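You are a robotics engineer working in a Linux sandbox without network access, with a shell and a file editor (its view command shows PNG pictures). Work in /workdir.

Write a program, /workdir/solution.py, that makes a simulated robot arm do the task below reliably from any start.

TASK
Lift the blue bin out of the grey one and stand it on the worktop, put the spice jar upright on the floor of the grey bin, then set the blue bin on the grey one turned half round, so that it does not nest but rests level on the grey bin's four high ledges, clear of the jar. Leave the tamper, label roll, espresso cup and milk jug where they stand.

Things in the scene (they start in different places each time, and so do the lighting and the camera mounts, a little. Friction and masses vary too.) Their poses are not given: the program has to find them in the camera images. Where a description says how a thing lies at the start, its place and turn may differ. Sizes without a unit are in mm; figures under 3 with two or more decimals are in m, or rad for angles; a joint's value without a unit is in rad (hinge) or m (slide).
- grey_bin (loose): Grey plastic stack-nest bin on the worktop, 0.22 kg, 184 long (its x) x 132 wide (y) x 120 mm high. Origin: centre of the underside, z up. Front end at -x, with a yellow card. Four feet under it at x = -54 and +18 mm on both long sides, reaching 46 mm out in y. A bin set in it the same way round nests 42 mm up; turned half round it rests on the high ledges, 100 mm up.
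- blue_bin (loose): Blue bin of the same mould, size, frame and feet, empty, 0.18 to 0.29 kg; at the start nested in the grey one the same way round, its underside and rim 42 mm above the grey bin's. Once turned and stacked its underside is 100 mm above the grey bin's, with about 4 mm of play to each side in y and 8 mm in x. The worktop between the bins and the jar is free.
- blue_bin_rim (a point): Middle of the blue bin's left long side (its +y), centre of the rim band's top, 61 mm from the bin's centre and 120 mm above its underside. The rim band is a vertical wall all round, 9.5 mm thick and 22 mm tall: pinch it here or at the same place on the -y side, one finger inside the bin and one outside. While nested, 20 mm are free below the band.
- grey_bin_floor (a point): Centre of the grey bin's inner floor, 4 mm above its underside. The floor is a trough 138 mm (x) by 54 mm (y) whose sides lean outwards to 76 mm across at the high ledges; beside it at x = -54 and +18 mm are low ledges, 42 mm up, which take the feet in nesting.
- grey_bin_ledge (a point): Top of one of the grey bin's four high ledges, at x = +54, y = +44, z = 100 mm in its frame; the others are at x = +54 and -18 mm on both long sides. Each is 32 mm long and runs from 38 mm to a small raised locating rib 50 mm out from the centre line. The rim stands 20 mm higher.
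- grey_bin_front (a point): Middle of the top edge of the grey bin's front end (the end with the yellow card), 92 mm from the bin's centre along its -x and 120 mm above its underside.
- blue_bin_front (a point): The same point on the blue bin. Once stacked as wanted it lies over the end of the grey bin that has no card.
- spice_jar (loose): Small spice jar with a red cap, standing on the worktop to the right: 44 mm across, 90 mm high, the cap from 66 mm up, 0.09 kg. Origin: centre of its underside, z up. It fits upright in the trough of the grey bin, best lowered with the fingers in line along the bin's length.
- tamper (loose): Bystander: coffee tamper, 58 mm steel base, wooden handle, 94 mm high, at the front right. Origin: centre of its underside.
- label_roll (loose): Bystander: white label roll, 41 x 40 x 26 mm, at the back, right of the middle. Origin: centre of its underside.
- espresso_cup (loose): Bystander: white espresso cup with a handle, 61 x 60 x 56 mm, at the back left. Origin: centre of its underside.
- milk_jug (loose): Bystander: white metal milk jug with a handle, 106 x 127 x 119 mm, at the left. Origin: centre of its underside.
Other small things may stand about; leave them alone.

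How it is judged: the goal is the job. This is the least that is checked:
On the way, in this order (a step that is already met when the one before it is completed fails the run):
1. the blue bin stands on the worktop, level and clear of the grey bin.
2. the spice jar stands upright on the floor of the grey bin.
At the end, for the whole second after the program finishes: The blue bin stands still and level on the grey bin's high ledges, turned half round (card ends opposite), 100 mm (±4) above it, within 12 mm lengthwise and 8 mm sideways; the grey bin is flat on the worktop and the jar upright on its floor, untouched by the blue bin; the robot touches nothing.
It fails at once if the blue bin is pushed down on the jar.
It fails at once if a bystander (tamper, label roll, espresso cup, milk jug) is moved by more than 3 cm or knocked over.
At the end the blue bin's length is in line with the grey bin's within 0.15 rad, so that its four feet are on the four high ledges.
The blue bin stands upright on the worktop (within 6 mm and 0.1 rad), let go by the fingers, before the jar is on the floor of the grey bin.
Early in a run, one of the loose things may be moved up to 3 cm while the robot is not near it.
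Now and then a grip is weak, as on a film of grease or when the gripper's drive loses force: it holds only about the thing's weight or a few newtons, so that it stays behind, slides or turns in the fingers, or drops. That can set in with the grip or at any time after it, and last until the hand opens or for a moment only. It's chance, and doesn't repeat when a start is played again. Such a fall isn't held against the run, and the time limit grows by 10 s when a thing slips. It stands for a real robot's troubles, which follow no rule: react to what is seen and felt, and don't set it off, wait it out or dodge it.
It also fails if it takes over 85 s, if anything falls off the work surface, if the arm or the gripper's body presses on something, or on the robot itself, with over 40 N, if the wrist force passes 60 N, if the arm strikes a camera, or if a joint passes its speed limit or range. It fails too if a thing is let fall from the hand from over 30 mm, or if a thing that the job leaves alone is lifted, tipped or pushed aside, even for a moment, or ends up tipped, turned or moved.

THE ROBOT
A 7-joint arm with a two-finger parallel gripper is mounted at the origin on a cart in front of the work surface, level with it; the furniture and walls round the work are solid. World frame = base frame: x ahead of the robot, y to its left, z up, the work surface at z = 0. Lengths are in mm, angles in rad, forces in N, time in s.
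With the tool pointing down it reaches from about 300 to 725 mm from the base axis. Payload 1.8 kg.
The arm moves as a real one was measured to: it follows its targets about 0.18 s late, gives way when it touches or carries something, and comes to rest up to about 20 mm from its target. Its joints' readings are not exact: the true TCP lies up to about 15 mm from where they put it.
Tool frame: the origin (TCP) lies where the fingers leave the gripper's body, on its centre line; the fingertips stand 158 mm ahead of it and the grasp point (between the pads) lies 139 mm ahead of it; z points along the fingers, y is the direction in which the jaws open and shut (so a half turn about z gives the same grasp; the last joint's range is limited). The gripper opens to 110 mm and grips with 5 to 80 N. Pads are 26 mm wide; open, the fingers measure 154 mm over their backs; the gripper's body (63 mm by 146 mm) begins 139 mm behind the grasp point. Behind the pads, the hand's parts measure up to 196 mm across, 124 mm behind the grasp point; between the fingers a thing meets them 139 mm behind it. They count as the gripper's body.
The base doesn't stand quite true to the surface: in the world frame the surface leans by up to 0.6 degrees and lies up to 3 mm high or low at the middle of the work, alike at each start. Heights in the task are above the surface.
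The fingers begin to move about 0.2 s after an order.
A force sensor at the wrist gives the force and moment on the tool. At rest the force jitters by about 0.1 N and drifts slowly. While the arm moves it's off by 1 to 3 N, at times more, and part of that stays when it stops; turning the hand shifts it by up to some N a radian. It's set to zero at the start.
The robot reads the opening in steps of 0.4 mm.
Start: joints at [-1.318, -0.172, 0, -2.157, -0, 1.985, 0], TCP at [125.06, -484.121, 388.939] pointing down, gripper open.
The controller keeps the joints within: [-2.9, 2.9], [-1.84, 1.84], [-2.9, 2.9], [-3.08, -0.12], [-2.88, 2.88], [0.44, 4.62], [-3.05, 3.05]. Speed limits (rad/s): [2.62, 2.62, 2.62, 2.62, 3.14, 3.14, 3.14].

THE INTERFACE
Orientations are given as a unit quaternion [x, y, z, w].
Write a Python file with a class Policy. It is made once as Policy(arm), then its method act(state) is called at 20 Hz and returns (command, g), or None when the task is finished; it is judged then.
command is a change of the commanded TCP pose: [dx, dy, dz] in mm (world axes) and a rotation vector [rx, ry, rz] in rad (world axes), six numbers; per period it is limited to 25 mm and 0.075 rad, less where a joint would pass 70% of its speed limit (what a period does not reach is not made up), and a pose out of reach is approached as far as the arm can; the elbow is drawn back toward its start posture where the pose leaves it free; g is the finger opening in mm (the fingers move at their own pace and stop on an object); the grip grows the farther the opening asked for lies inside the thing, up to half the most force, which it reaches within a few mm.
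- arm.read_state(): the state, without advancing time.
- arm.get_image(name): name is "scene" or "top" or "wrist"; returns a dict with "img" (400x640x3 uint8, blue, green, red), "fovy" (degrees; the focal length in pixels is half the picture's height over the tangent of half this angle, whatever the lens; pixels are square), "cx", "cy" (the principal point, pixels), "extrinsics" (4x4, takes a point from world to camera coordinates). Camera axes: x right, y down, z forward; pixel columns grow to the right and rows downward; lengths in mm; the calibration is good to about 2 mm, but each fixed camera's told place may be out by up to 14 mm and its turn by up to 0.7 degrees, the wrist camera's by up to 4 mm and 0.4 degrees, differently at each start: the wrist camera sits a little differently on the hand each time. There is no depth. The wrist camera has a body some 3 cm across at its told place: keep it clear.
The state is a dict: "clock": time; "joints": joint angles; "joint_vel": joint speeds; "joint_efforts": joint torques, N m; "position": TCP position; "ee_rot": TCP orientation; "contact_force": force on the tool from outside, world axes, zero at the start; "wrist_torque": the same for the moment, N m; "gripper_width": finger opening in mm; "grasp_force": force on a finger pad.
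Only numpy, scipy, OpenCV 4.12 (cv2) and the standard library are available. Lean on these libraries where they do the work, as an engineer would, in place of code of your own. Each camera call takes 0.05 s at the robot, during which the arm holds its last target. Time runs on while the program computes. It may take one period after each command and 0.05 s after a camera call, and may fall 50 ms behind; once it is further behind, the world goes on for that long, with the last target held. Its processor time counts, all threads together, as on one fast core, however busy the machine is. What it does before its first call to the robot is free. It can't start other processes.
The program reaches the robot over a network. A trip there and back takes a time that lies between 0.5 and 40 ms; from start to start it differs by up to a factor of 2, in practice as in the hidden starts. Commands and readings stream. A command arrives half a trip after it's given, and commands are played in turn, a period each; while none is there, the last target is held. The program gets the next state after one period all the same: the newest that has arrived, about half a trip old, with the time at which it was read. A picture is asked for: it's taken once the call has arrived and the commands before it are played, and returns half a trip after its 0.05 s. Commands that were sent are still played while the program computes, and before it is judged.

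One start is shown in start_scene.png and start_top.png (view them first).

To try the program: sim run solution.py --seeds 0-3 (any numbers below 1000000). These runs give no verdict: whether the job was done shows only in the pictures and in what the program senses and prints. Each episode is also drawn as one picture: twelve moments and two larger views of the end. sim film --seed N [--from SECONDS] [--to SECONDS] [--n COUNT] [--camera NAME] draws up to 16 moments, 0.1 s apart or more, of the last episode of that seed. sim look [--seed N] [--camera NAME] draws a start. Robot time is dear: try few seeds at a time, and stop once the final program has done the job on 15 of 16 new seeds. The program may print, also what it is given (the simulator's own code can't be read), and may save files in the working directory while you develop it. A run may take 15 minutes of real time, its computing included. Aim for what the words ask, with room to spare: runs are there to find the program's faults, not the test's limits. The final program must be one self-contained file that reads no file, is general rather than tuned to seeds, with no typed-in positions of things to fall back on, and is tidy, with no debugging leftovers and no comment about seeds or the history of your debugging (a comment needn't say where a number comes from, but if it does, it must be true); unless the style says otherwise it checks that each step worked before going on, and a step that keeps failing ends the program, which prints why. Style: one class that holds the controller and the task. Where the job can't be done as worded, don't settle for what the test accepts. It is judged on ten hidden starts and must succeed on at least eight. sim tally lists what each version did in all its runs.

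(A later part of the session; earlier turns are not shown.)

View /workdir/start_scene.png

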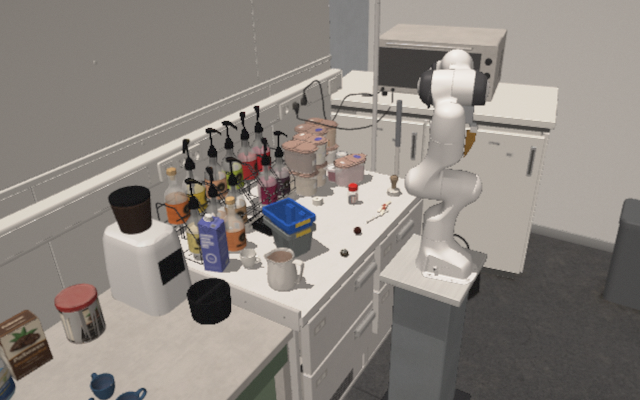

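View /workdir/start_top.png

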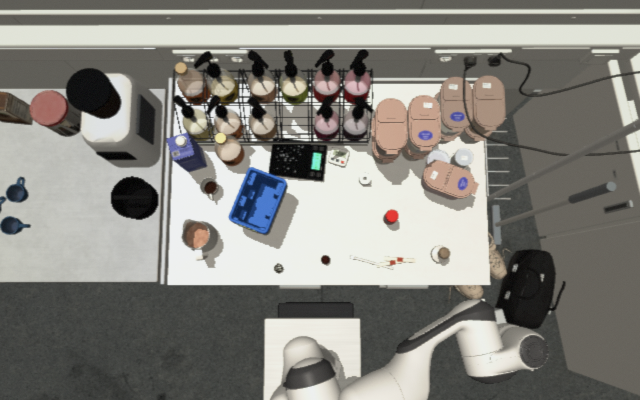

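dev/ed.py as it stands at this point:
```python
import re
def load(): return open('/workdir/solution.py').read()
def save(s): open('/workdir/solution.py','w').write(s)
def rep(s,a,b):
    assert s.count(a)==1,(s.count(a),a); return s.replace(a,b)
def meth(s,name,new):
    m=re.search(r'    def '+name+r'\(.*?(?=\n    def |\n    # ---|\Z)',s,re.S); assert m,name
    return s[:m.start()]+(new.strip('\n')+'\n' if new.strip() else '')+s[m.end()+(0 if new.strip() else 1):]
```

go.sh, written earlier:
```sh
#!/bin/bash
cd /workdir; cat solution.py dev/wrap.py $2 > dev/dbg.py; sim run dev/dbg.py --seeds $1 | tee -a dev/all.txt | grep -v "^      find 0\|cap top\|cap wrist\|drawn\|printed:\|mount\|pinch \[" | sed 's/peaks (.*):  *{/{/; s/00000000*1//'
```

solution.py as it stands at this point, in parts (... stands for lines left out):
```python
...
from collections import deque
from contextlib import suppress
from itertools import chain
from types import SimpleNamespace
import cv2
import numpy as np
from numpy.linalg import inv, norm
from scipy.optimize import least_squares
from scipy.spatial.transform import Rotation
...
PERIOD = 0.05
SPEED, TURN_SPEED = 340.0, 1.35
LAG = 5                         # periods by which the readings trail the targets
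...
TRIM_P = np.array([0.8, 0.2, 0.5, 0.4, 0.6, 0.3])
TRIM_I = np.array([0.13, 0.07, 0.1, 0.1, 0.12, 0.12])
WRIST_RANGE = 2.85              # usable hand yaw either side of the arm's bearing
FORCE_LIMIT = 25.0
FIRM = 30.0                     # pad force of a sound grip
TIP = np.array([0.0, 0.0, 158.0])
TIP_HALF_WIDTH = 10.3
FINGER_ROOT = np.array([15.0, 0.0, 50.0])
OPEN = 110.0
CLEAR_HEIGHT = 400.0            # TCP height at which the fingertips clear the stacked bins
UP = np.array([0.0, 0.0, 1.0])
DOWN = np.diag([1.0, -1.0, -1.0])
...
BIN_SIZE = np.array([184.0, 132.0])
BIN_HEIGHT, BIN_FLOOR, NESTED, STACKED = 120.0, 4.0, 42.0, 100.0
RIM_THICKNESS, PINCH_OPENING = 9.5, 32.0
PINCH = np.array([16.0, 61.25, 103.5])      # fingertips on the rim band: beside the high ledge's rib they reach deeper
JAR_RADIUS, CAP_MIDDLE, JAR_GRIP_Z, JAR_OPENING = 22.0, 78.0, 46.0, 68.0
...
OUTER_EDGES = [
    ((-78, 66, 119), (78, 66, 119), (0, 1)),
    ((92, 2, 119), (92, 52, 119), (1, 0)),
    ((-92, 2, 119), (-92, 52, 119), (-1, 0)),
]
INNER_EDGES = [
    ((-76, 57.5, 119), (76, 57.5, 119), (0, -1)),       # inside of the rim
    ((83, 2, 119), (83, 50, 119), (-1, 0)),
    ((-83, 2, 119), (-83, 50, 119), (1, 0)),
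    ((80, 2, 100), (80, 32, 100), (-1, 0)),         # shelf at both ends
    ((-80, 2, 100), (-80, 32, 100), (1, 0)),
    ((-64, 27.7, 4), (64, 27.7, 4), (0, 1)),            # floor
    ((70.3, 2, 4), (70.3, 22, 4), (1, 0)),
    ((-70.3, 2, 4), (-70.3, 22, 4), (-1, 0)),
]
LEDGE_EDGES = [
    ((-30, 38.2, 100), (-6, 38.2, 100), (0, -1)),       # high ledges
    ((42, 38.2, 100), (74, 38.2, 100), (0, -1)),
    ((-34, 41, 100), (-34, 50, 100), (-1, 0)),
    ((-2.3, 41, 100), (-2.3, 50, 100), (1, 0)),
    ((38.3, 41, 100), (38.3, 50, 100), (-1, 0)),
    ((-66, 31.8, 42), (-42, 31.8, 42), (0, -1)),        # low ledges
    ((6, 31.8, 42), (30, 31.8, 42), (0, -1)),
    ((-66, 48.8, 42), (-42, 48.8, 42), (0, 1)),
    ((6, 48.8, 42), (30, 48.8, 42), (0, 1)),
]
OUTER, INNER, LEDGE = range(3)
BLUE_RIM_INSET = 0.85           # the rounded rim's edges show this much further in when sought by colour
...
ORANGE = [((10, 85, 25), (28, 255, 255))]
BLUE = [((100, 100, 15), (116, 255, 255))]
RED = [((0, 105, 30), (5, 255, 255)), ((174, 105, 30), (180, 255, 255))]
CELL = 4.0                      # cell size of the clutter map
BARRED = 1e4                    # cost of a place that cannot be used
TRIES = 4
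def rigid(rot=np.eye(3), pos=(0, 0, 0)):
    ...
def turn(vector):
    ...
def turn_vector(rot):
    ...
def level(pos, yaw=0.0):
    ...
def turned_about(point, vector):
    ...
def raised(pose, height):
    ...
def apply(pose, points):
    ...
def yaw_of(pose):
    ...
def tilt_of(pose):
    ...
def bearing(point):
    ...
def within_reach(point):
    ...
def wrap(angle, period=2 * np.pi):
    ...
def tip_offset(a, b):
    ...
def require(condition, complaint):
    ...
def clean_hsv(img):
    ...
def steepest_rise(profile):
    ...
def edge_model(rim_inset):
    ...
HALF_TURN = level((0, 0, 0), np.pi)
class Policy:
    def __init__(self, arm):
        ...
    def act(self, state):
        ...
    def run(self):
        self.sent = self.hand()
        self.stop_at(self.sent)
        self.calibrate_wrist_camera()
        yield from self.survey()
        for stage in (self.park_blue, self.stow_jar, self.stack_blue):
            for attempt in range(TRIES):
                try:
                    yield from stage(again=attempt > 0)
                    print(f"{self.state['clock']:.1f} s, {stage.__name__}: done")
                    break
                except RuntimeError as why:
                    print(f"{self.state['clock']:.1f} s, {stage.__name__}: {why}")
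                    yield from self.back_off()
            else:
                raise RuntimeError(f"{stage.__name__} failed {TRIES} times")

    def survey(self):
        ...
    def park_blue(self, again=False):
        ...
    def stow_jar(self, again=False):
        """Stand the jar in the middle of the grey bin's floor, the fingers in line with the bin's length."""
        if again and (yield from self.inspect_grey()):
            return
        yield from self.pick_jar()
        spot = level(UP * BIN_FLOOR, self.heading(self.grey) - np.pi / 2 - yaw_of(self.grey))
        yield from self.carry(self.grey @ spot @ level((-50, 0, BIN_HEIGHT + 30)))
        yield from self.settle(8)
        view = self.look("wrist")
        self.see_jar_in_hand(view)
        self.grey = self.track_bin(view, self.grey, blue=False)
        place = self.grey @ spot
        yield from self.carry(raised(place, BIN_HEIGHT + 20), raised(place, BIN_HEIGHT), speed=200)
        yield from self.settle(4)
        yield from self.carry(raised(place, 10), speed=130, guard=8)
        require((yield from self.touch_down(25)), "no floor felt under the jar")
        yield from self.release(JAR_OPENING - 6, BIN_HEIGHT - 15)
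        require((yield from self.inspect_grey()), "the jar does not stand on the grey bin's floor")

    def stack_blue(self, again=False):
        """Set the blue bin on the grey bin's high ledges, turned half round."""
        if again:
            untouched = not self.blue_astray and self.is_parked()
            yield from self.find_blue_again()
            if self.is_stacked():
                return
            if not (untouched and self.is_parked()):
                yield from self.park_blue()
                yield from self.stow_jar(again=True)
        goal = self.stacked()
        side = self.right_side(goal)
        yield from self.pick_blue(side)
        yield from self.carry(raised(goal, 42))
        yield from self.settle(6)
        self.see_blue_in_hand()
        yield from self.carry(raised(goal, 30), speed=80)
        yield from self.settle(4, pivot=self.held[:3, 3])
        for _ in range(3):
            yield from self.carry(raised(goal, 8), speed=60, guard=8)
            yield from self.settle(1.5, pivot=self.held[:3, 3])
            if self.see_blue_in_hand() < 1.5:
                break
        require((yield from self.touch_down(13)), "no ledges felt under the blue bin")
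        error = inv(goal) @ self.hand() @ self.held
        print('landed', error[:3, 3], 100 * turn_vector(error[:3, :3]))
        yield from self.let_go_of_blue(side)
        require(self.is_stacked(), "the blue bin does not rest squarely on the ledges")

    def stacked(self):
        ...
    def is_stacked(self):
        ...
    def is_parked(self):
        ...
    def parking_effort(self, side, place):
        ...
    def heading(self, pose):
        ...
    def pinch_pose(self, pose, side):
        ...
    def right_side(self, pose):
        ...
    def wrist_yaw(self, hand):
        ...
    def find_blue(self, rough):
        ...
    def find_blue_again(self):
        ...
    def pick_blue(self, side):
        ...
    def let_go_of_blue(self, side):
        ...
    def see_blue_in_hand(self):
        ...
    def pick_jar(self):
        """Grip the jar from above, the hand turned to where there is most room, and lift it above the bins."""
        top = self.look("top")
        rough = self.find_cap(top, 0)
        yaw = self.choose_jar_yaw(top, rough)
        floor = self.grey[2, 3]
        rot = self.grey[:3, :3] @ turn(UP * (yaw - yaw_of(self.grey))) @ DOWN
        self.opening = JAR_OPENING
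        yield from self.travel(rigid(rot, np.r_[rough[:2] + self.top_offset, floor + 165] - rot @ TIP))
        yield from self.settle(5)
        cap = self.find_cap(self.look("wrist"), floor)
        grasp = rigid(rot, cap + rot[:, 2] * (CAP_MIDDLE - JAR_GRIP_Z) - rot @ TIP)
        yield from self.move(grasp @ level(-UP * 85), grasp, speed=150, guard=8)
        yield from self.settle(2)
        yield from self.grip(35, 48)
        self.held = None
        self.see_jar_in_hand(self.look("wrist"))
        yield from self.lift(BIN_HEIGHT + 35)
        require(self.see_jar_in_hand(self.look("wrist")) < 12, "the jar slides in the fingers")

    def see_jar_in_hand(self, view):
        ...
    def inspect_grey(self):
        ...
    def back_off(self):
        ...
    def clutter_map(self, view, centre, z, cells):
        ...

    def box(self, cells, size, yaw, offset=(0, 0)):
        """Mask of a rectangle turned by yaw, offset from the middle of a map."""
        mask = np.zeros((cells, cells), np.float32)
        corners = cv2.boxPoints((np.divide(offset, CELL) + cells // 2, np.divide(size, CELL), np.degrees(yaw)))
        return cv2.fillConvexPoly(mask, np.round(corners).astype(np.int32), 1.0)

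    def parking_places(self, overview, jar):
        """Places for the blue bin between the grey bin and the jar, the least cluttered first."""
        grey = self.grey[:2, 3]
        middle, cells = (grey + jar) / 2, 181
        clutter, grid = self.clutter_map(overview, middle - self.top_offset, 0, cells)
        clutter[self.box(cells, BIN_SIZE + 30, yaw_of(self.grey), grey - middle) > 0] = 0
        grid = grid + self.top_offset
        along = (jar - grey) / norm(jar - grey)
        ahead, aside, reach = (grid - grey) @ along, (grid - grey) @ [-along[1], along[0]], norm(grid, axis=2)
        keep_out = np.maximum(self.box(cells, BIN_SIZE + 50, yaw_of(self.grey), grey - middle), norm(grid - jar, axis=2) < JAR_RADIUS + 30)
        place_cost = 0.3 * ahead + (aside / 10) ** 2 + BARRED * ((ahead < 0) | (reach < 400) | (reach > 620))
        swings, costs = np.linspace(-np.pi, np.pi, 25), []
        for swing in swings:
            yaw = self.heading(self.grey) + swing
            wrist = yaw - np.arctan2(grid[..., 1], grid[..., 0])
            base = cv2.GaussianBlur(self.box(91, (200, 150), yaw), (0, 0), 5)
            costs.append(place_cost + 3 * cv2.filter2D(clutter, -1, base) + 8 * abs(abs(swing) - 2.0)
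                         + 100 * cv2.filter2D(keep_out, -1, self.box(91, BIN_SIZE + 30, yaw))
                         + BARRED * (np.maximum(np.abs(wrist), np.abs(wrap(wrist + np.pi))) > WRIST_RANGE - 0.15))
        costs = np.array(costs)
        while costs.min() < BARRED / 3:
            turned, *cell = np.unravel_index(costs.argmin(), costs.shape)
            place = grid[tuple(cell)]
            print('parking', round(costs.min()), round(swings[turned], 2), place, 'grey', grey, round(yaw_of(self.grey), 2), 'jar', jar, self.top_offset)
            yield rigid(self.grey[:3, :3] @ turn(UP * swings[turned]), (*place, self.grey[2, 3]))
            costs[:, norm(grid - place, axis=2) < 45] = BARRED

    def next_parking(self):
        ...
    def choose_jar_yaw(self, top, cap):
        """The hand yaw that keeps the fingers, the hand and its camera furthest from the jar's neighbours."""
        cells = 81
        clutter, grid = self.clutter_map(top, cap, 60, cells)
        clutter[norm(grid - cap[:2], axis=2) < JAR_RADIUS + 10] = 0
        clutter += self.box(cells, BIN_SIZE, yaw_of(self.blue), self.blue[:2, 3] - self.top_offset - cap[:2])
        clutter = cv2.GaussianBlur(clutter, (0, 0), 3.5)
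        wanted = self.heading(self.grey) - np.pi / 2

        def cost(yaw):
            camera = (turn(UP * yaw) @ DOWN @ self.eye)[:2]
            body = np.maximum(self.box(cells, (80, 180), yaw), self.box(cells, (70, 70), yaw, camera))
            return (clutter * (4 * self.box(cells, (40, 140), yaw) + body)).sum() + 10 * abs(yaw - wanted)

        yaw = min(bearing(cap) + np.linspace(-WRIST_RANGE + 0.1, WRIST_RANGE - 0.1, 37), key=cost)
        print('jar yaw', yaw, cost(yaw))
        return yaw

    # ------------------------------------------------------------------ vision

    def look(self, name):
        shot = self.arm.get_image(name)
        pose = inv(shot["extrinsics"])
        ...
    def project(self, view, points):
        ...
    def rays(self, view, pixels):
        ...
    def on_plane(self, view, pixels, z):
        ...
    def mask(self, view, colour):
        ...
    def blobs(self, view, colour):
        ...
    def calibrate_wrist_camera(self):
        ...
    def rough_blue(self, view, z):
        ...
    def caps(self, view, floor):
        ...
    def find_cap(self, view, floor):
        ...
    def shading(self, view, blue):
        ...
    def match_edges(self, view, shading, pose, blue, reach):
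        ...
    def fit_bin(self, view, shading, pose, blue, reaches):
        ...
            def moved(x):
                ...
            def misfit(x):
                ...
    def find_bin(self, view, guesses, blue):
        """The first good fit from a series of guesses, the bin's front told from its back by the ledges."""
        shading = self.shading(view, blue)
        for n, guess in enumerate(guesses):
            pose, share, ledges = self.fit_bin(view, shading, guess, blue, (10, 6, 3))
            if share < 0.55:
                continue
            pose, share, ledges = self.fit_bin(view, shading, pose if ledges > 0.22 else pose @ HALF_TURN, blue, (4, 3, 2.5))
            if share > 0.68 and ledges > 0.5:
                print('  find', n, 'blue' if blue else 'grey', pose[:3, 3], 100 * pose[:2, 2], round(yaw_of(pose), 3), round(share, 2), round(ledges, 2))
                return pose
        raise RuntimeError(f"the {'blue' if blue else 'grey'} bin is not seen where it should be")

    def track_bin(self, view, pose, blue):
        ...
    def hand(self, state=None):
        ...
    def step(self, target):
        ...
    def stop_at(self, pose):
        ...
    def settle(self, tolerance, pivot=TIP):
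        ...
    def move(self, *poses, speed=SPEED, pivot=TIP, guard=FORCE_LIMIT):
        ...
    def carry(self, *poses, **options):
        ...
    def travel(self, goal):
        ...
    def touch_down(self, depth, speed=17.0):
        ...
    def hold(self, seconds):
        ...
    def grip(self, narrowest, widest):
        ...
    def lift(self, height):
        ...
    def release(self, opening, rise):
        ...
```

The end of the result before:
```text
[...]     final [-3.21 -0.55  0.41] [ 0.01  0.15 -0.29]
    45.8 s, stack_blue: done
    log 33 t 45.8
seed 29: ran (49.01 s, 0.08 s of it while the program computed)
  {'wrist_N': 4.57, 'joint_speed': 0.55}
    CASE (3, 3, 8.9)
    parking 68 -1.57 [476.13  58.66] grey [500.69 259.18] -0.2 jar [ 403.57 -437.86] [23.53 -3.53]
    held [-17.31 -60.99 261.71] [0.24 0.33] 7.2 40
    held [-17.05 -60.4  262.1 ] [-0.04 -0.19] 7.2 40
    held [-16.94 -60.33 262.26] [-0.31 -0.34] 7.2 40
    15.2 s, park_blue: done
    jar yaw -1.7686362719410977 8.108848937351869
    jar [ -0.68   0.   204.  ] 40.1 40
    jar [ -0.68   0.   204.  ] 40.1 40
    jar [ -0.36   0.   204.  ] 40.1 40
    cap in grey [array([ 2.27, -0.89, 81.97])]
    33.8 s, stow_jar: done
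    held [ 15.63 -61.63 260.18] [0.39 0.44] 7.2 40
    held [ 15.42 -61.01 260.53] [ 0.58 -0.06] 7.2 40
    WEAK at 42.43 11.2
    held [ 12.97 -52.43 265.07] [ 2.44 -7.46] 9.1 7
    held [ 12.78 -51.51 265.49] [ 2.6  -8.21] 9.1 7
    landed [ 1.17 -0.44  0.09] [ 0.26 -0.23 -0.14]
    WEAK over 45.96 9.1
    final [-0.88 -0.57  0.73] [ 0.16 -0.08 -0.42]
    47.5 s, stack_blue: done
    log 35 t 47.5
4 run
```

```bash
cd /workdir; dev/go.sh 40-51 | grep -v "held\|jar \[\|jar yaw\|landed"
```

```text
seed 40: ran (46.85 s, 0.09 s of it while the program computed)
  {'wrist_N': 5.17, 'joint_speed': 0.66}
    weak 14.68377560377121
    16.0 s, park_blue: done
    cap in grey [array([ 5.29, -0.31, 81.92])]
    31.1 s, stow_jar: done
    final [-1.52 -0.14 -0.23] [ 0.06 -0.19 -0.5 ]
    45.3 s, stack_blue: done
    log 38 t 45.3
seed 41: ran (56.1 s, 0.09 s of it while the program computed)
  {'wrist_N': 4.31, 'joint_speed': 0.46}
    14.0 s, park_blue: done
    WEAK at 19.09 29.9
    19.1 s, stow_jar: the grip weakened
    WEAK over 19.14 39.3
    cap in grey []
    cap in grey [array([ 0.53, -3.16, 81.95])]
    39.7 s, stow_jar: done
    final [0.04 1.18 0.24] [-0.09 -0.11 -0.2 ]
    54.6 s, stack_blue: done
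    log 37 t 54.6
seed 42: ran (46.93 s, 0.12 s of it while the program computed)
  {'wrist_N': 4.2, 'joint_speed': 0.63}
      find 1 blue [523.88  60.74  45.36] [-1.42  1.57] -0.186 0.98 0.98
    14.2 s, park_blue: done
    cap in grey [array([ 2.46, -2.22, 81.95])]
    31.2 s, stow_jar: done
    final [-0.58 -1.7   0.03] [ 0.02  0.   -0.45]
    45.4 s, stack_blue: done
    log 36 t 45.4
seed 43: ran (52.23 s, 0.08 s of it while the program computed)
  {'wrist_N': 3.94, 'joint_speed': 0.46}
    weak 10.475152283906937
    15.1 s, park_blue: done
    15.1 s, stow_jar: the top camera sees no upright jar
    cap in grey []
    weak 9.012200746756864
    cap in grey [array([ 0.03, -5.72, 81.91])]
    34.7 s, stow_jar: done
    weak 24.375675972551107
    final [-0.03  1.4  -0.07] [ 0.04 -0.28 -0.27]
    50.7 s, stack_blue: done
    log 39 t 50.7
seed 44: ran (45.92 s, 0.09 s of it while the program computed)
  {'wrist_N': 4.6, 'joint_speed': 0.53}
    14.8 s, park_blue: done
    cap in grey [array([ 0.96, -2.66, 81.96])]
    31.0 s, stow_jar: done
    final [-0.65  1.43  0.43] [-0.    0.12 -0.31]
    44.4 s, stack_blue: done
    log 40 t 44.4
seed 45: ran (50.06 s, 0.07 s of it while the program computed)
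  {'wrist_N': 4.13, 'joint_speed': 0.59}
    14.5 s, park_blue: done
    cap in grey [array([ 1.68, -2.59, 81.95])]
    32.6 s, stow_jar: done
    weak 15.022666454315186
    final [-2.33  0.32  0.15] [-0.14  0.37 -1.04]
    48.5 s, stack_blue: done
    log 41 t 48.5
seed 46: ran (47.26 s, 0.09 s of it while the program computed)
  {'wrist_N': 4.56, 'joint_speed': 0.53}
    14.7 s, park_blue: done
    cap in grey [array([ 1.85, -2.86, 81.97])]
    31.2 s, stow_jar: done
    final [-4.14 -1.63  0.38] [-0.14 -0.12 -0.56]
    45.7 s, stack_blue: done
    log 42 t 45.7
seed 47: ran (44.91 s, 0.09 s of it while the program computed)
  {'wrist_N': 4.49, 'joint_speed': 0.55}
    15.2 s, park_blue: done
    cap in grey [array([ 2.5 , -2.27, 81.95])]
    30.6 s, stow_jar: done
    final [-0.74  0.9  -0.33] [-0.   -0.05 -0.47]
    43.4 s, stack_blue: done
    log 43 t 43.4
seed 48: ran (46.78 s, 0.07 s of it while the program computed)
  {'wrist_N': 4.49, 'joint_speed': 0.54}
    14.4 s, park_blue: done
    cap in grey [array([ 2.82, -4.27, 81.93])]
    31.1 s, stow_jar: done
    final [-1.06 -1.13  0.27] [ 0.03  0.21 -0.36]
    45.2 s, stack_blue: done
    log 44 t 45.2
seed 49: ran (48.47 s, 0.09 s of it while the program computed)
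  {'wrist_N': 4.61, 'joint_speed': 0.53}
    15.0 s, park_blue: done
    weak 6.68596315094419
    cap in grey [array([ 4.16, -3.01, 81.93])]
    32.7 s, stow_jar: done
    weak 10.775014758110046
    final [-0.68  0.69  0.54] [ 0.11 -0.08 -0.48]
    46.9 s, stack_blue: done
    log 46 t 46.9
seed 50: ran (47.95 s, 0.09 s of it while the program computed)
  {'wrist_N': 4.56, 'joint_speed': 0.57}
    15.0 s, park_blue: done
    cap in grey [array([ 1.68, -5.13, 81.93])]
    33.0 s, stow_jar: done
    final [-0.12  1.12  0.04] [ 0.19 -0.08  0.06]
    46.4 s, stack_blue: done
    log 45 t 46.4
seed 51: ran (51.57 s, 0.07 s of it while the program computed)
  {'wrist_N': 8.89, 'joint_speed': 0.54}
    14.4 s, park_blue: done
    WEAK at 22.28 8.7
    WEAK over 22.33 38.9
    cap in grey [array([ 2.92, -3.73, 81.94])]
    29.9 s, stow_jar: done
    WEAK at 35.93 20.0
    35.9 s, stack_blue: the grip weakened
    WEAK over 35.98 5.3
    final [   5.58  217.86 -102.32] [ -0.2   -2.01 159.57]
    final [-1.84 -1.53 -0.16] [-0.09 -0.11 -0.33]
    50.0 s, stack_blue: done
    log 47 t 50.0
12 run
```

```bash
cd /workdir; cat > dev/p10.py <<'E'
from ed import *
s=load()
s=rep(s,'''        spot = level(UP * BIN_FLOOR, self.heading(self.grey) - np.pi / 2 - yaw_of(self.grey))
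        yield from self.carry(self.grey @ spot @ level((-50, 0, BIN_HEIGHT + 30)))
''','''        hover = BIN_HEIGHT + 30
        above = level(UP * (BIN_FLOOR + hover), self.heading(self.grey) - np.pi / 2 - yaw_of(self.grey))
        yield from self.carry(self.grey @ above @ level((-50, 0, 0)))       # to one side, so that the bin shows
''')
s=rep(s,"        place = self.grey @ spot\n","        place = raised(self.grey @ above, -hover)       # straight down: the bin's apparent lean is mostly the hand's own\n")
s=rep(s,'''        yield from self.survey()
        for stage in (self.park_blue,''','''        self.overview = self.look("top")
        for stage in (self.survey, self.park_blue,''')
s=meth(s,'survey','''
    def survey(self, again=False):
        """Find the nested bins, tie the top camera to the arm's frame by them, and plan where the blue one will stand."""
        rough = self.rough_blue(self.overview, NESTED)
        yield from self.find_blue(rough @ level((0, 25 * again, 0)))        # a second try looks from another place
        self.top_offset = self.blue[:2, 3] - rough[:2, 3]
        self.grey = self.blue @ level(-UP * NESTED)
        _, cap = self.rough_jar()
        self.parkings = self.parking_places(cap[:2] + self.top_offset)
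        self.next_parking()
''')
s=rep(s,"def parking_places(self, overview, jar)","def parking_places(self, jar)")
s=rep(s,"self.clutter_map(overview,","self.clutter_map(self.overview,")
s=rep(s,'''        top = self.look("top")
        rough = self.find_cap(top, 0)
''','''        top, rough = self.rough_jar()
''')
s=rep(s,'''        cap = self.find_cap(self.look("wrist"), floor)
''','''        cap = next(self.caps(self.look("wrist"), floor), None)
        require(cap is not None, "the jar is not seen upright")
''')
s=meth(s,'find_cap','''
    def rough_jar(self):
        """A top view and the jar's cap in it; the first view serves if the arm now hides the jar."""
        for view in (self.look("top"), self.overview):
            for cap in self.caps(view, 0):
                return view, cap
        raise RuntimeError("the top camera sees no upright jar")
''')
s=rep(s,'''        cells = 81
        clutter, grid = self.clutter_map(top, cap, 60, cells)
''','''        if (np.abs(apply(inv(self.blue), cap + np.r_[self.top_offset, 0])[:2]) < BIN_SIZE / 2).all():
            return yaw_of(self.blue) + np.pi / 2 + np.pi * (np.sin(yaw_of(self.blue) - bearing(cap)) > 0)    # it fell into the blue bin
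        cells = 81
        clutter, grid = self.clutter_map(top, cap, 60, cells)
''')
s=rep(s,'''        yaw = min(bearing(cap) + np.linspace(-WRIST_RANGE + 0.1, WRIST_RANGE - 0.1, 37), key=cost)
        print('jar yaw', yaw, cost(yaw))
        return yaw
''','''        return min(bearing(cap) + np.linspace(-WRIST_RANGE + 0.15, WRIST_RANGE - 0.15, 37), key=cost)
''')
s=rep(s,'''        error = inv(goal) @ self.hand() @ self.held
''','')
s=re.sub(r"\n *print\('.*","",s)
s=rep(s,"for n, guess in enumerate(guesses):","for guess in guesses:")
save(s)
E
(cd dev; python3 p10.py); cat solution.py; awk 'length>130' solution.py | wc -l
```

```text
"""Un-nest the blue bin, stand the spice jar in the grey bin, stack the blue bin on it turned half round.

The top camera gives rough places and a map of clutter.  The wrist camera gives the exact poses, by
fitting the edges of the bins' mould.  Poses are 4x4 matrices in the robot's frame, lengths in mm.
"""
from collections import deque
from contextlib import suppress
from itertools import chain
from types import SimpleNamespace

import cv2
import numpy as np
from numpy.linalg import inv, norm
from scipy.optimize import least_squares
from scipy.spatial.transform import Rotation

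# Arm and hand
PERIOD = 0.05
SPEED, TURN_SPEED = 340.0, 1.35
LAG = 5                         # periods by which the readings trail the targets
# Outer loop against joint friction and sag: along the arm's reach, across it and up, then turns about these axes.
TRIM_P = np.array([0.8, 0.2, 0.5, 0.4, 0.6, 0.3])
TRIM_I = np.array([0.13, 0.07, 0.1, 0.1, 0.12, 0.12])
WRIST_RANGE = 2.85              # usable hand yaw either side of the arm's bearing
FORCE_LIMIT = 25.0
FIRM = 30.0                     # pad force of a sound grip
TIP = np.array([0.0, 0.0, 158.0])
TIP_HALF_WIDTH = 10.3
FINGER_ROOT = np.array([15.0, 0.0, 50.0])
OPEN = 110.0
CLEAR_HEIGHT = 400.0            # TCP height at which the fingertips clear the stacked bins
UP = np.array([0.0, 0.0, 1.0])
DOWN = np.diag([1.0, -1.0, -1.0])

# Things
BIN_SIZE = np.array([184.0, 132.0])
BIN_HEIGHT, BIN_FLOOR, NESTED, STACKED = 120.0, 4.0, 42.0, 100.0
RIM_THICKNESS, PINCH_OPENING = 9.5, 32.0
PINCH = np.array([16.0, 61.25, 103.5])      # fingertips on the rim band: beside the high ledge's rib they reach deeper
JAR_RADIUS, CAP_MIDDLE, JAR_GRIP_Z, JAR_OPENING = 22.0, 78.0, 46.0, 68.0

# Edges on the +y half of a bin: the two ends, and the direction from the bright level face to its surround.
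OUTER_EDGES = [
    ((-78, 66, 119), (78, 66, 119), (0, 1)),
    ((92, 2, 119), (92, 52, 119), (1, 0)),
    ((-92, 2, 119), (-92, 52, 119), (-1, 0)),
]
INNER_EDGES = [
    ((-76, 57.5, 119), (76, 57.5, 119), (0, -1)),       # inside of the rim
    ((83, 2, 119), (83, 50, 119), (-1, 0)),
    ((-83, 2, 119), (-83, 50, 119), (1, 0)),
    ((80, 2, 100), (80, 32, 100), (-1, 0)),         # shelf at both ends
    ((-80, 2, 100), (-80, 32, 100), (1, 0)),
    ((-64, 27.7, 4), (64, 27.7, 4), (0, 1)),            # floor
    ((70.3, 2, 4), (70.3, 22, 4), (1, 0)),
    ((-70.3, 2, 4), (-70.3, 22, 4), (-1, 0)),
]
LEDGE_EDGES = [
    ((-30, 38.2, 100), (-6, 38.2, 100), (0, -1)),       # high ledges
    ((42, 38.2, 100), (74, 38.2, 100), (0, -1)),
    ((-34, 41, 100), (-34, 50, 100), (-1, 0)),
    ((-2.3, 41, 100), (-2.3, 50, 100), (1, 0)),
    ((38.3, 41, 100), (38.3, 50, 100), (-1, 0)),
    ((-66, 31.8, 42), (-42, 31.8, 42), (0, -1)),        # low ledges
    ((6, 31.8, 42), (30, 31.8, 42), (0, -1)),
    ((-66, 48.8, 42), (-42, 48.8, 42), (0, 1)),
    ((6, 48.8, 42), (30, 48.8, 42), (0, 1)),
]
OUTER, INNER, LEDGE = range(3)
BLUE_RIM_INSET = 0.85           # the rounded rim's edges show this much further in when sought by colour

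# Colours as HSV ranges
ORANGE = [((10, 85, 25), (28, 255, 255))]
BLUE = [((100, 100, 15), (116, 255, 255))]
RED = [((0, 105, 30), (5, 255, 255)), ((174, 105, 30), (180, 255, 255))]

CELL = 4.0                      # cell size of the clutter map
BARRED = 1e4                    # cost of a place that cannot be used
TRIES = 4


def rigid(rot=np.eye(3), pos=(0, 0, 0)):
    pose = np.eye(4)
    pose[:3, :3], pose[:3, 3] = rot, pos
    return pose


def turn(vector):
    return cv2.Rodrigues(np.array(vector, float))[0]


def turn_vector(rot):
    return Rotation.from_matrix(rot).as_rotvec()


def level(pos, yaw=0.0):
    return rigid(turn(UP * yaw), pos)


def turned_about(point, vector):
    return rigid(turn(vector), point - turn(vector) @ point)


def raised(pose, height):
    return level(UP * height) @ pose


def apply(pose, points):
    return np.asarray(points, float) @ pose[:3, :3].T + pose[:3, 3]


def yaw_of(pose):
    return np.arctan2(pose[1, 0], pose[0, 0])


def tilt_of(pose):
    return np.arccos(np.clip(pose[2, 2], -1, 1))


def bearing(point):
    return np.arctan2(point[1], point[0])


def within_reach(point):
    return 280 < norm(point[:2]) < 725


def wrap(angle, period=2 * np.pi):
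    return (angle + period / 2) % period - period / 2


def tip_offset(a, b):
    """Shift and turn that take the fingertips of hand pose b to those of hand pose a."""
    return np.r_[apply(a, TIP) - apply(b, TIP), turn_vector(a[:3, :3] @ b[:3, :3].T)]


def require(condition, complaint):
    if not condition:
        raise RuntimeError(complaint)


def clean_hsv(img):
    """HSV picture with the noise, the veil of glare and the light's tint taken out."""
    img = cv2.GaussianBlur(img, (3, 3), 0)
    dark, white = np.percentile(img[::4, ::4].reshape(-1, 3), [0.3, 97], axis=0)
    black = 0.8 * dark.min()
    table = (np.arange(256)[:, None, None] - black) * 230 / (white - black)
    return cv2.cvtColor(cv2.LUT(img, np.clip(table, 0, 255).astype(np.uint8)), cv2.COLOR_BGR2HSV)


def steepest_rise(profile):
    """Sub-pixel index at which a profile rises most steeply."""
    slope = np.diff(profile)
    peak = np.argmax(np.convolve(slope, [1, 2, 1], "same")[2:-2]) + 2
    weights = np.maximum(slope[peak - 2:peak + 3], 1e-6)
    return peak + 0.5 + np.average(np.arange(-2, 3), weights=weights)


def edge_model(rim_inset):
    """Points every 4 mm along the bin's edges, their bright-to-dark directions and their kinds."""
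    rows = [(x, side * y, z, nx, side * ny, 0, kind)
            for kind, edges in enumerate((OUTER_EDGES, INNER_EDGES, LEDGE_EDGES))
            for a, b, (nx, ny) in edges
            for x, y, z in np.linspace(a, b, int(norm(np.subtract(a, b)) / 4))
            for side in (1, -1)]
    points, normals, kinds = np.split(np.array(rows), [3, 6], axis=1)
    points = points - rim_inset * (points[:, 2:] > 110) * np.sign(points) * np.abs(normals)
    return points, normals, kinds.ravel()


HALF_TURN = level((0, 0, 0), np.pi)


class Policy:
    def __init__(self, arm):
        self.arm = arm
        self.models = {True: edge_model(BLUE_RIM_INSET), False: edge_model(0)}
        self.opening = OPEN
        self.bias = np.zeros(6)
        self.mount = np.eye(4)      # correction to the wrist camera's told place
        self.camera = np.eye(4)     # the wrist camera's pose in the hand
        self.gripped = None         # finger opening on the thing in the hand
        self.held = None            # that thing's pose in the hand
        self.haven = None           # a pose for it from which it can safely be lowered
        self.grey = self.blue = self.parking = None
        self.blue_astray = False    # whether the blue bin has been carried off since self.blue was measured
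        self.script = self.run()

    def act(self, state):
        self.state = state
        try:
            return next(self.script), self.opening
        except StopIteration:
            return None
        except RuntimeError as why:
            print("Stopped:", why)
            return None

    # ------------------------------------------------------------------ the task

    def run(self):
        self.sent = self.hand()
        self.stop_at(self.sent)
        self.calibrate_wrist_camera()
        self.overview = self.look("top")
        for stage in (self.survey, self.park_blue, self.stow_jar, self.stack_blue):
            for attempt in range(TRIES):
                try:
                    yield from stage(again=attempt > 0)
                    print(f"{self.state['clock']:.1f} s, {stage.__name__}: done")
                    break
                except RuntimeError as why:
                    print(f"{self.state['clock']:.1f} s, {stage.__name__}: {why}")
                    yield from self.back_off()
            else:
                raise RuntimeError(f"{stage.__name__} failed {TRIES} times")

    def survey(self, again=False):
        """Find the nested bins, tie the top camera to the arm's frame by them, and plan where the blue one will stand."""
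        rough = self.rough_blue(self.overview, NESTED)
        yield from self.find_blue(rough @ level((0, 25 * again, 0)))        # a second try looks from another place
        self.top_offset = self.blue[:2, 3] - rough[:2, 3]
        self.grey = self.blue @ level(-UP * NESTED)
        _, cap = self.rough_jar()
        self.parkings = self.parking_places(cap[:2] + self.top_offset)
        self.next_parking()

    def park_blue(self, again=False):
        """Stand the blue bin on the worktop between the grey bin and the jar."""
        if again:
            yield from self.find_blue_again()
        if self.is_parked():
            return
        side, place = min(((side, self.parking @ spin) for side in (-1, 1) for spin in (np.eye(4), HALF_TURN)),
                          key=lambda plan: self.parking_effort(*plan))
        yield from self.pick_blue(side)
        self.haven = raised(place, 40)
        yield from self.carry(raised(place, BIN_HEIGHT + 22), raised(place, 26))
        yield from self.settle(6)
        self.see_blue_in_hand()
        yield from self.carry(raised(place, 9), speed=60)
        require((yield from self.touch_down(22)), "no worktop felt under the blue bin")
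        yield from self.let_go_of_blue(side)
        if not self.is_parked():
            self.next_parking()
            raise RuntimeError("the blue bin does not stand level and clear on the worktop")

    def stow_jar(self, again=False):
        """Stand the jar in the middle of the grey bin's floor, the fingers in line with the bin's length."""
        if again and (yield from self.inspect_grey()):
            return
        yield from self.pick_jar()
        hover = BIN_HEIGHT + 30
        above = level(UP * (BIN_FLOOR + hover), self.heading(self.grey) - np.pi / 2 - yaw_of(self.grey))
        yield from self.carry(self.grey @ above @ level((-50, 0, 0)))       # to one side, so that the bin shows
        yield from self.settle(8)
        view = self.look("wrist")
        self.see_jar_in_hand(view)
        self.grey = self.track_bin(view, self.grey, blue=False)
        place = raised(self.grey @ above, -hover)       # straight down: the bin's apparent lean is mostly the hand's own
        yield from self.carry(raised(place, BIN_HEIGHT + 20), raised(place, BIN_HEIGHT), speed=200)
        yield from self.settle(4)
        yield from self.carry(raised(place, 10), speed=130, guard=8)
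        require((yield from self.touch_down(25)), "no floor felt under the jar")
        yield from self.release(JAR_OPENING - 6, BIN_HEIGHT - 15)
        require((yield from self.inspect_grey()), "the jar does not stand on the grey bin's floor")

    def stack_blue(self, again=False):
        """Set the blue bin on the grey bin's high ledges, turned half round."""
        if again:
            untouched = not self.blue_astray and self.is_parked()
            yield from self.find_blue_again()
            if self.is_stacked():
                return
            if not (untouched and self.is_parked()):
                yield from self.park_blue()
                yield from self.stow_jar(again=True)
        goal = self.stacked()
        side = self.right_side(goal)
        yield from self.pick_blue(side)
        yield from self.carry(raised(goal, 42))
        yield from self.settle(6)
        self.see_blue_in_hand()
        yield from self.carry(raised(goal, 30), speed=80)
        yield from self.settle(4, pivot=self.held[:3, 3])
        for _ in range(3):
            yield from self.carry(raised(goal, 8), speed=60, guard=8)
            yield from self.settle(1.5, pivot=self.held[:3, 3])
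            if self.see_blue_in_hand() < 1.5:
                break
        require((yield from self.touch_down(13)), "no ledges felt under the blue bin")
        yield from self.let_go_of_blue(side)
        require(self.is_stacked(), "the blue bin does not rest squarely on the ledges")

    def stacked(self):
        return self.grey @ level(UP * STACKED, np.pi)

    def is_stacked(self):
        error = inv(self.stacked()) @ self.blue
        return (np.abs(error[:3, 3]) < [9, 6, 4]).all() and tilt_of(error) < 0.025 and abs(yaw_of(error)) < 0.08

    def is_parked(self):
        """Whether the blue bin stands level on the worktop, clear of the grey one, and can be stacked from there."""
        rel = inv(self.grey) @ self.blue
        overlap, _ = cv2.rotatedRectangleIntersection(((0, 0), BIN_SIZE + 20, 0), (rel[:2, 3], BIN_SIZE, np.degrees(yaw_of(rel))))
        return (overlap == cv2.INTERSECT_NONE and abs(self.blue[2, 3] - self.grey[2, 3]) < 14 and tilt_of(rel) < 0.045
                and abs(self.wrist_yaw(self.pinch_pose(self.blue, self.right_side(self.stacked())))) < WRIST_RANGE)

    def parking_effort(self, side, place):
        """Cost of carrying the blue bin to place by one of its sides: the turns, and whether the wrist can make them."""
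        pick, put, again = (self.wrist_yaw(self.pinch_pose(pose, by)) for pose, by in
                            ((self.blue, side), (place, side), (place, self.right_side(self.stacked()))))
        return 100 * (np.abs([pick, put, again]) > WRIST_RANGE).sum() + abs(put - pick) + abs(pick) + abs(again)

    def heading(self, pose):
        """Yaw of the bin's length, taken the way that points away from the robot."""
        return wrap(yaw_of(pose), np.pi)

    def pinch_pose(self, pose, side):
        """Hand pose for pinching a bin's +y (side 1) or -y (side -1) wall, the camera above the bin's inside."""
        return pose @ level(PINCH * [1, side, 1], np.pi * (side > 0)) @ rigid(DOWN, UP * TIP[2])

    def right_side(self, pose):
        return -1 if pose[0, 0] > 0 else 1

    def wrist_yaw(self, hand):
        """The hand's yaw from the arm's bearing, which is about what the last joint has to give."""
        return wrap(yaw_of(hand) - bearing(hand[:3, 3]))

    def find_blue(self, rough):
        """Measure the blue bin from above its rough pose."""
        self.opening = OPEN
        for _ in range(3):
            rot = turn(UP * self.heading(rough)) @ DOWN
            yield from self.travel(rigid(rot, rough[:3, 3] + 20 * rot[:, 0] + UP * (BIN_HEIGHT + 330) - rot @ self.eye))
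            yield from self.settle(6)
            view = self.look("wrist")
            aimed, rough = rough, self.rough_blue(view, NESTED)
            leans = [(0, 0, 0)] + [lean * axis for lean in (0.17, -0.17, 0.4, -0.4) for axis in np.eye(3)[:2]]
            standing = [self.rough_blue(view, z) for z in (NESTED, 0, STACKED, 70)]
            try:
                self.blue = self.find_bin(view, (pose @ turned_about(UP * BIN_HEIGHT, lean) for lean in leans for pose in standing), blue=True)
                self.blue_astray = False
                return
            except RuntimeError:
                if norm(rough[:2, 3] - aimed[:2, 3]) < 20:
                    break
        raise RuntimeError("the blue bin is not seen upright")
< truncated lines 349-535 >
...ts):
        local = (points - view.pose[:3, 3]) @ view.pose[:3, :3]
        return local[..., :2] / local[..., 2:] * view.focal + view.centre

    def rays(self, view, pixels):
        flat = (np.reshape(pixels, (-1, 2)) - view.centre) / view.focal
        return np.c_[flat, np.ones(len(flat))] @ view.pose[:3, :3].T

    def on_plane(self, view, pixels, z):
        rays = self.rays(view, pixels)
        return (view.pose[:3, 3] + rays * (z - view.pose[2, 3]) / rays[:, 2:])[:, :2].astype(np.float32)

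    def mask(self, view, colour):
        return np.maximum.reduce([cv2.inRange(view.hsv, *bounds) for bounds in colour])

    def blobs(self, view, colour):
        mask = cv2.morphologyEx(self.mask(view, colour), cv2.MORPH_OPEN, np.ones((3, 3)))
        return sorted(cv2.findContours(mask, cv2.RETR_EXTERNAL, cv2.CHAIN_APPROX_NONE)[0], key=cv2.contourArea, reverse=True)

    def calibrate_wrist_camera(self):
        """Shift the camera's told place so that the open fingertips appear where they are."""
        view = self.look("wrist")
        hand = self.hand(self.arm.read_state())
        blue, _, red = cv2.split(view.img.astype(np.float32))
        warmth, purity = red - blue, (red - blue) / (red + blue + 10)
        corners, seen = [], []
        for side in (-1, 1):
            corners.append(apply(hand, TIP + [TIP_HALF_WIDTH, side * OPEN / 2, 0]))
            u, v = np.round(self.project(view, corners[-1])).astype(int)
            u = u + side * (steepest_rise(warmth[v + 10:v + 23, u + side * np.arange(-11, 12)].mean(0)) - 11)
            v = v + steepest_rise(purity[v - 13:v + 14, round(u) + side * np.arange(2, 5)].mean(1)) - 13
            seen.append((u, v))
        shift = least_squares(lambda d: (self.project(view, corners - view.pose[:3, :3] @ d) - seen).ravel(), np.zeros(3)).x
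        require(norm(shift) < 12, "the wrist camera does not see the fingertips")
        self.mount = level(shift)
        self.camera = inv(hand) @ view.pose @ self.mount
        self.eye = self.camera[:3, 3]

    def rough_blue(self, view, z):
        """Level pose of the blue bin from its outline, were its underside at height z."""
        for blob in self.blobs(view, BLUE):
            centre, size, angle = cv2.minAreaRect(self.on_plane(view, blob, z + BIN_HEIGHT))
            if min(size) > 50 and within_reach(centre):
                return level((*centre, z), wrap(np.radians(angle) + np.pi / 2 * (size[1] > size[0]), np.pi))
        raise RuntimeError(f"the {view.name} camera does not see the blue bin")

    def caps(self, view, floor):
        """Middles of the red patches that fit the cap of a jar standing at height floor."""
        for blob in self.blobs(view, RED):
            outline = self.on_plane(view, blob, floor + CAP_MIDDLE)
            centre, size, _ = cv2.minAreaRect(outline)
            if 30 < min(size) and max(size) < 56 and cv2.contourArea(outline) > 0.65 * np.prod(size) and within_reach(centre):
                yield np.r_[centre, floor + CAP_MIDDLE]

    def rough_jar(self):
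        """A top view and the jar's cap in it; the first view serves if the arm now hides the jar."""
        for view in (self.look("top"), self.overview):
            for cap in self.caps(view, 0):
                return view, cap
        raise RuntimeError("the top camera sees no upright jar")

    def shading(self, view, blue):
        """The channel in which a bin's edges are sought, and a mask of what hides the bin."""
        img = cv2.GaussianBlur(view.img.astype(np.float32), (0, 0), 0.7)
        hidden = self.mask(view, ORANGE + RED)
        row = int(self.project(view, apply(view.hand, FINGER_ROOT))[1])      # from here down the hand's grey parts show
        if not blue:
            hidden[row:] = 255
            return img.mean(2), cv2.dilate(hidden, np.ones((7, 7)))
        hidden = cv2.dilate(hidden, np.ones((7, 7)))
        hidden[row:] |= ~cv2.dilate(self.mask(view, BLUE), np.ones((3, 3)))[row:]
        return np.maximum(img[..., 0] - img[..., 2], 0), hidden

    def match_edges(self, view, shading, pose, blue, reach):
        """For each model point: whether it shows, whether an edge lies within reach, that edge's place and normal."""
        channel, hidden = shading
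        points, normals, kinds = self.models[blue]
        outer = kinds == OUTER
        sight = apply(inv(pose), view.pose[:3, 3]) - points
        at_rim, at_ledge = (np.abs(points + sight * (z - points[:, 2:]) / sight[:, 2:]) for z in (BIN_HEIGHT, STACKED))
        shows = (points[:, 2] > 110) | (at_rim[:, :2] < [81, 55]).all(1) & ((points[:, 2] > BIN_FLOOR) | (at_ledge[:, 1] < 36.5))
        facing = (sight * normals).sum(1) / sight[:, 2]     # positive where the wall below an edge is seen
        shows &= np.where(outer, blue | (facing < 0), (points[:, 2] != STACKED) | (facing > -0.07))
        uv = self.project(view, apply(pose, points))
        shows &= cv2.remap(hidden, uv[None].astype(np.float32), None, cv2.INTER_NEAREST, borderValue=255)[0] == 0
        along = self.project(view, apply(pose, points + np.cross(UP, normals))) - uv
        along /= norm(along, axis=1, keepdims=True)
        across = along[:, ::-1] * [-1, 1]
        offsets = np.arange(-reach - 1, reach + 1.1, 0.25)
        line = uv[:, None] + across[:, None] * offsets[:, None]
        profile = np.mean([cv2.remap(channel, (line + s * along[:, None]).astype(np.float32), None, cv2.INTER_CUBIC)
                           for s in (-1.5, 0, 1.5)], axis=0)
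        drop = profile[:, :-8] - profile[:, 8:]
        if not blue:
            drop[outer] *= -1       # the worktop is brighter than the grey rim
        peak = drop.argmax(1)
        found = shows & (drop.max(1) > 4) & (peak > 0) & (peak < drop.shape[1] - 1)
        return shows, found, uv + across * offsets[4 + peak, None], across

    def fit_bin(self, view, shading, pose, blue, reaches):
        """Refine a bin's pose.  Also returns the shares of all edges and of the ledge edges that agree with it."""
        model, _, kinds = self.models[blue]
        rim = level(UP * BIN_HEIGHT)
        for reach in reaches:
            _, found, edge, across = self.match_edges(view, shading, pose, blue, reach)
            if found.sum() < 40:
                return pose, 0.0, 0.0
            start, points, edge, across = pose @ rim, model[found] - rim[:3, 3], edge[found], across[found]

            def moved(x):
                return start @ rigid(turn(x[3:] / 100), x[:3])

            def misfit(x):
                return np.r_[((self.project(view, apply(moved(x), points)) - edge) * across).sum(1), 0.1 * x[3:5]]

            pose = moved(least_squares(misfit, np.zeros(6), loss="cauchy", f_scale=reach / 5, max_nfev=8).x) @ inv(rim)
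        shows, found, _, _ = self.match_edges(view, shading, pose, blue, 1.5)
        ledge = kinds == LEDGE
        return pose, found.sum() / max(shows.sum(), 150), found[ledge].sum() / max(shows[ledge].sum(), 30)

    def find_bin(self, view, guesses, blue):
        """The first good fit from a series of guesses, the bin's front told from its back by the ledges."""
        shading = self.shading(view, blue)
        for guess in guesses:
            pose, share, ledges = self.fit_bin(view, shading, guess, blue, (10, 6, 3))
            if share < 0.55:
                continue
            pose, share, ledges = self.fit_bin(view, shading, pose if ledges > 0.22 else pose @ HALF_TURN, blue, (4, 3, 2.5))
            if share > 0.68 and ledges > 0.5:
                return pose
        raise RuntimeError(f"the {'blue' if blue else 'grey'} bin is not seen where it should be")

    def track_bin(self, view, pose, blue):
        """Pose of a bin that is expected within a few centimetres of pose."""
        shifts = sorted(((x, y, 0) for x in range(-30, 31, 15) for y in range(-30, 31, 15)), key=norm)
        return self.find_bin(view, (pose @ level(shift) for shift in shifts), blue)

    # ------------------------------------------------------------------ motion

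    def hand(self, state=None):
        state = state or self.state
        return rigid(Rotation.from_quat(state["ee_rot"]).as_matrix(), state["position"])

    def step(self, target):
        """One period toward target, trimmed so that the fingertips' measured pose follows it."""
        if self.gripped is not None:
            require(self.state["gripper_width"] > self.gripped - 4, "the thing slipped out of the fingers")
        self.trail.append(target)
        bound = np.repeat([5.0, 0.02], 3)
        error, sweep = tip_offset(self.trail[-1 - LAG], self.hand()), tip_offset(target, self.trail[0])
        # While the target moves, the error along its way is lag, and at speed so is the rest.
        error[:3] -= sweep[:3] * (sweep[:3] @ error[:3]) / (sweep[:3] @ sweep[:3] + 100)
        error = np.clip(error, -bound, bound) * np.clip(1.3 - norm(sweep[:3]) / 110 - norm(sweep[3:]) / 0.2, 0, 1)
        axes = np.kron(np.eye(2), turn(UP * bearing(target[:3, 3])))
        self.bias = np.clip(self.bias + axes @ (TRIM_I * (error @ axes)), -4 * bound, 4 * bound)
        trim = self.bias + axes @ (TRIM_P * (error @ axes))
        rot = turn(trim[3:]) @ target[:3, :3]
        shift = apply(target, TIP) + trim[:3] - rot @ TIP - self.sent[:3, 3]
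        spin = turn_vector(rot @ self.sent[:3, :3].T)
        shift *= 24.5 / max(norm(shift), 24.5)
        spin *= 0.074 / max(norm(spin), 0.074)
        self.sent = rigid(turn(spin) @ self.sent[:3, :3], self.sent[:3, 3] + shift)
        self.target = target
        yield np.r_[shift, spin]

    def stop_at(self, pose):
        self.target = pose
        self.trail = deque([pose] * (2 * LAG), maxlen=2 * LAG)

    def settle(self, tolerance, pivot=TIP):
        """Wait until pivot, a point in the hand's frame, rests within tolerance of its target."""
        for tick in range(30):
            yield from self.step(self.target)
            error = norm(apply(self.target, pivot) - apply(self.hand(), pivot))
            if tick >= LAG - 2 and error < tolerance and np.abs(self.state["joint_vel"]).max() < 0.02 * tolerance + 0.01:
                return

    def move(self, *poses, speed=SPEED, pivot=TIP, guard=FORCE_LIMIT):
        """Move pivot along straight legs with rounded corners; the yaw goes the way the last joint's range allows."""
        knots = []
        for pose in (self.target, *poses):
            axis = np.cross(UP, -pose[:3, 2])
            tilt = axis / np.sinc(np.arcsin(min(norm(axis), 1)) / np.pi)
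            arm = bearing(pose[:3, 3])
            knots.append(np.r_[apply(pose, pivot), tilt[:2], arm + wrap(yaw_of(turn(-tilt) @ pose[:3, :3]) - arm)])
        legs = np.diff(knots, axis=0)
        seconds = np.maximum(norm(legs[:, :3], axis=1) / speed, norm(legs[:, 3:], axis=1) / TURN_SPEED)
        ticks = np.r_[0, np.cumsum(seconds / PERIOD + 1e-6)]
        window = np.hanning(int(np.clip(ticks[-1], 3, 13)) + 2)[1:-1]
        samples = np.arange(2 - len(window), np.ceil(ticks[-1]) + len(window))
        path = [np.convolve(np.interp(samples, ticks, k), window / window.sum(), "valid") for k in np.transpose(knots)]
        calm = np.array(self.state["contact_force"])
        for *pos, tilt_x, tilt_y, yaw in zip(*path):
            rot = turn([tilt_x, tilt_y, 0]) @ turn(UP * yaw) @ DOWN
            yield from self.step(rigid(rot, pos - rot @ pivot))
            if norm(self.state["contact_force"] - calm) > guard:
                self.stop_at(self.hand())
                raise RuntimeError("the hand met something")

    def carry(self, *poses, **options):
        """Move the held thing through poses."""
        yield from self.move(*[pose @ inv(self.held) for pose in poses], pivot=self.held[:3, 3], **options)

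    def travel(self, goal):
        """Go to goal with the fingertips above the bins' rims, and round the robot's base if it is far."""
        start = self.target
        height = max(start[2, 3], goal[2, 3], TIP[2] + BIN_HEIGHT + 35)
        poses = [raised(start, height - start[2, 3]), raised(goal, height - goal[2, 3]), goal]
        if abs(bearing(goal[:3, 3]) - bearing(start[:3, 3])) > 1.2:
            middle = (start[:2, 3] + goal[:2, 3]) / 2
            radius = (norm(start[:2, 3]) + norm(goal[:2, 3])) / 2
            twist = np.mean([wrap(yaw_of(p) - bearing(p[:3, 3])) for p in (start, goal)])
            poses.insert(1, level((*middle * radius / norm(middle), height), bearing(middle) + twist) @ rigid(DOWN))
        yield from self.move(*poses)

    def touch_down(self, depth, speed=17.0):
        """Lower the hand by up to depth until it feels support, and stop there.  Returns whether it did."""
        lowest = self.target[2, 3] - depth
        forces, lift = deque([self.state["contact_force"][2]] * 4, maxlen=24), deque([self.bias[2]], maxlen=8)
        while self.hand()[2, 3] > lowest and self.target[2, 3] > lowest - 15:
            yield from self.step(raised(self.target, -speed * PERIOD))
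            forces.append(self.state["contact_force"][2])
            lift.append(self.bias[2])
            if forces[-1] - np.median(forces) > 3.0:
                self.bias[2] = lift[0]
                self.stop_at(raised(self.target, self.hand()[2, 3] - self.target[2, 3] + 0.5))
                yield from self.step(self.target)
                return True
        return False

    def hold(self, seconds):
        for _ in range(round(seconds / PERIOD)):
            yield np.zeros(6)

    def grip(self, narrowest, widest):
        """Close the fingers until they press firmly on something of the right width."""
        opening = self.opening
        for _ in range(3):
            self.opening = max(narrowest - 10.0, 0.0)
            yield from self.hold(0.45)
            for _ in range(6):
                if self.state["grasp_force"] < FIRM:
                    yield from self.hold(PERIOD)
            yield from self.hold(0.1)
            width, force = self.state["gripper_width"], self.state["grasp_force"]
            require(narrowest < width < widest, f"the fingers closed to {width:.1f} mm")
            if force >= FIRM:
                self.gripped = width
                return
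            self.opening = opening
            yield from self.hold(0.5)
        raise RuntimeError("the grip stays weak")

    def lift(self, height):
        """Raise what is in the hand; while it is still over its place, a weakening grip is reason to put it back."""
        self.haven = raised(self.hand() @ self.held, 15)
        for command in chain(self.move(raised(self.target, height), speed=220), self.settle(25)):
            yield command
            require(self.state["grasp_force"] > FIRM, "the grip weakened")

    def release(self, opening, rise):
        """Open the fingers, then draw the hand back along them."""
        self.gripped = None
        self.opening = min(opening, OPEN)
        yield from self.hold(0.5)
        yield from self.move(self.target @ level(-UP * rise), speed=220, guard=np.inf)
5
```

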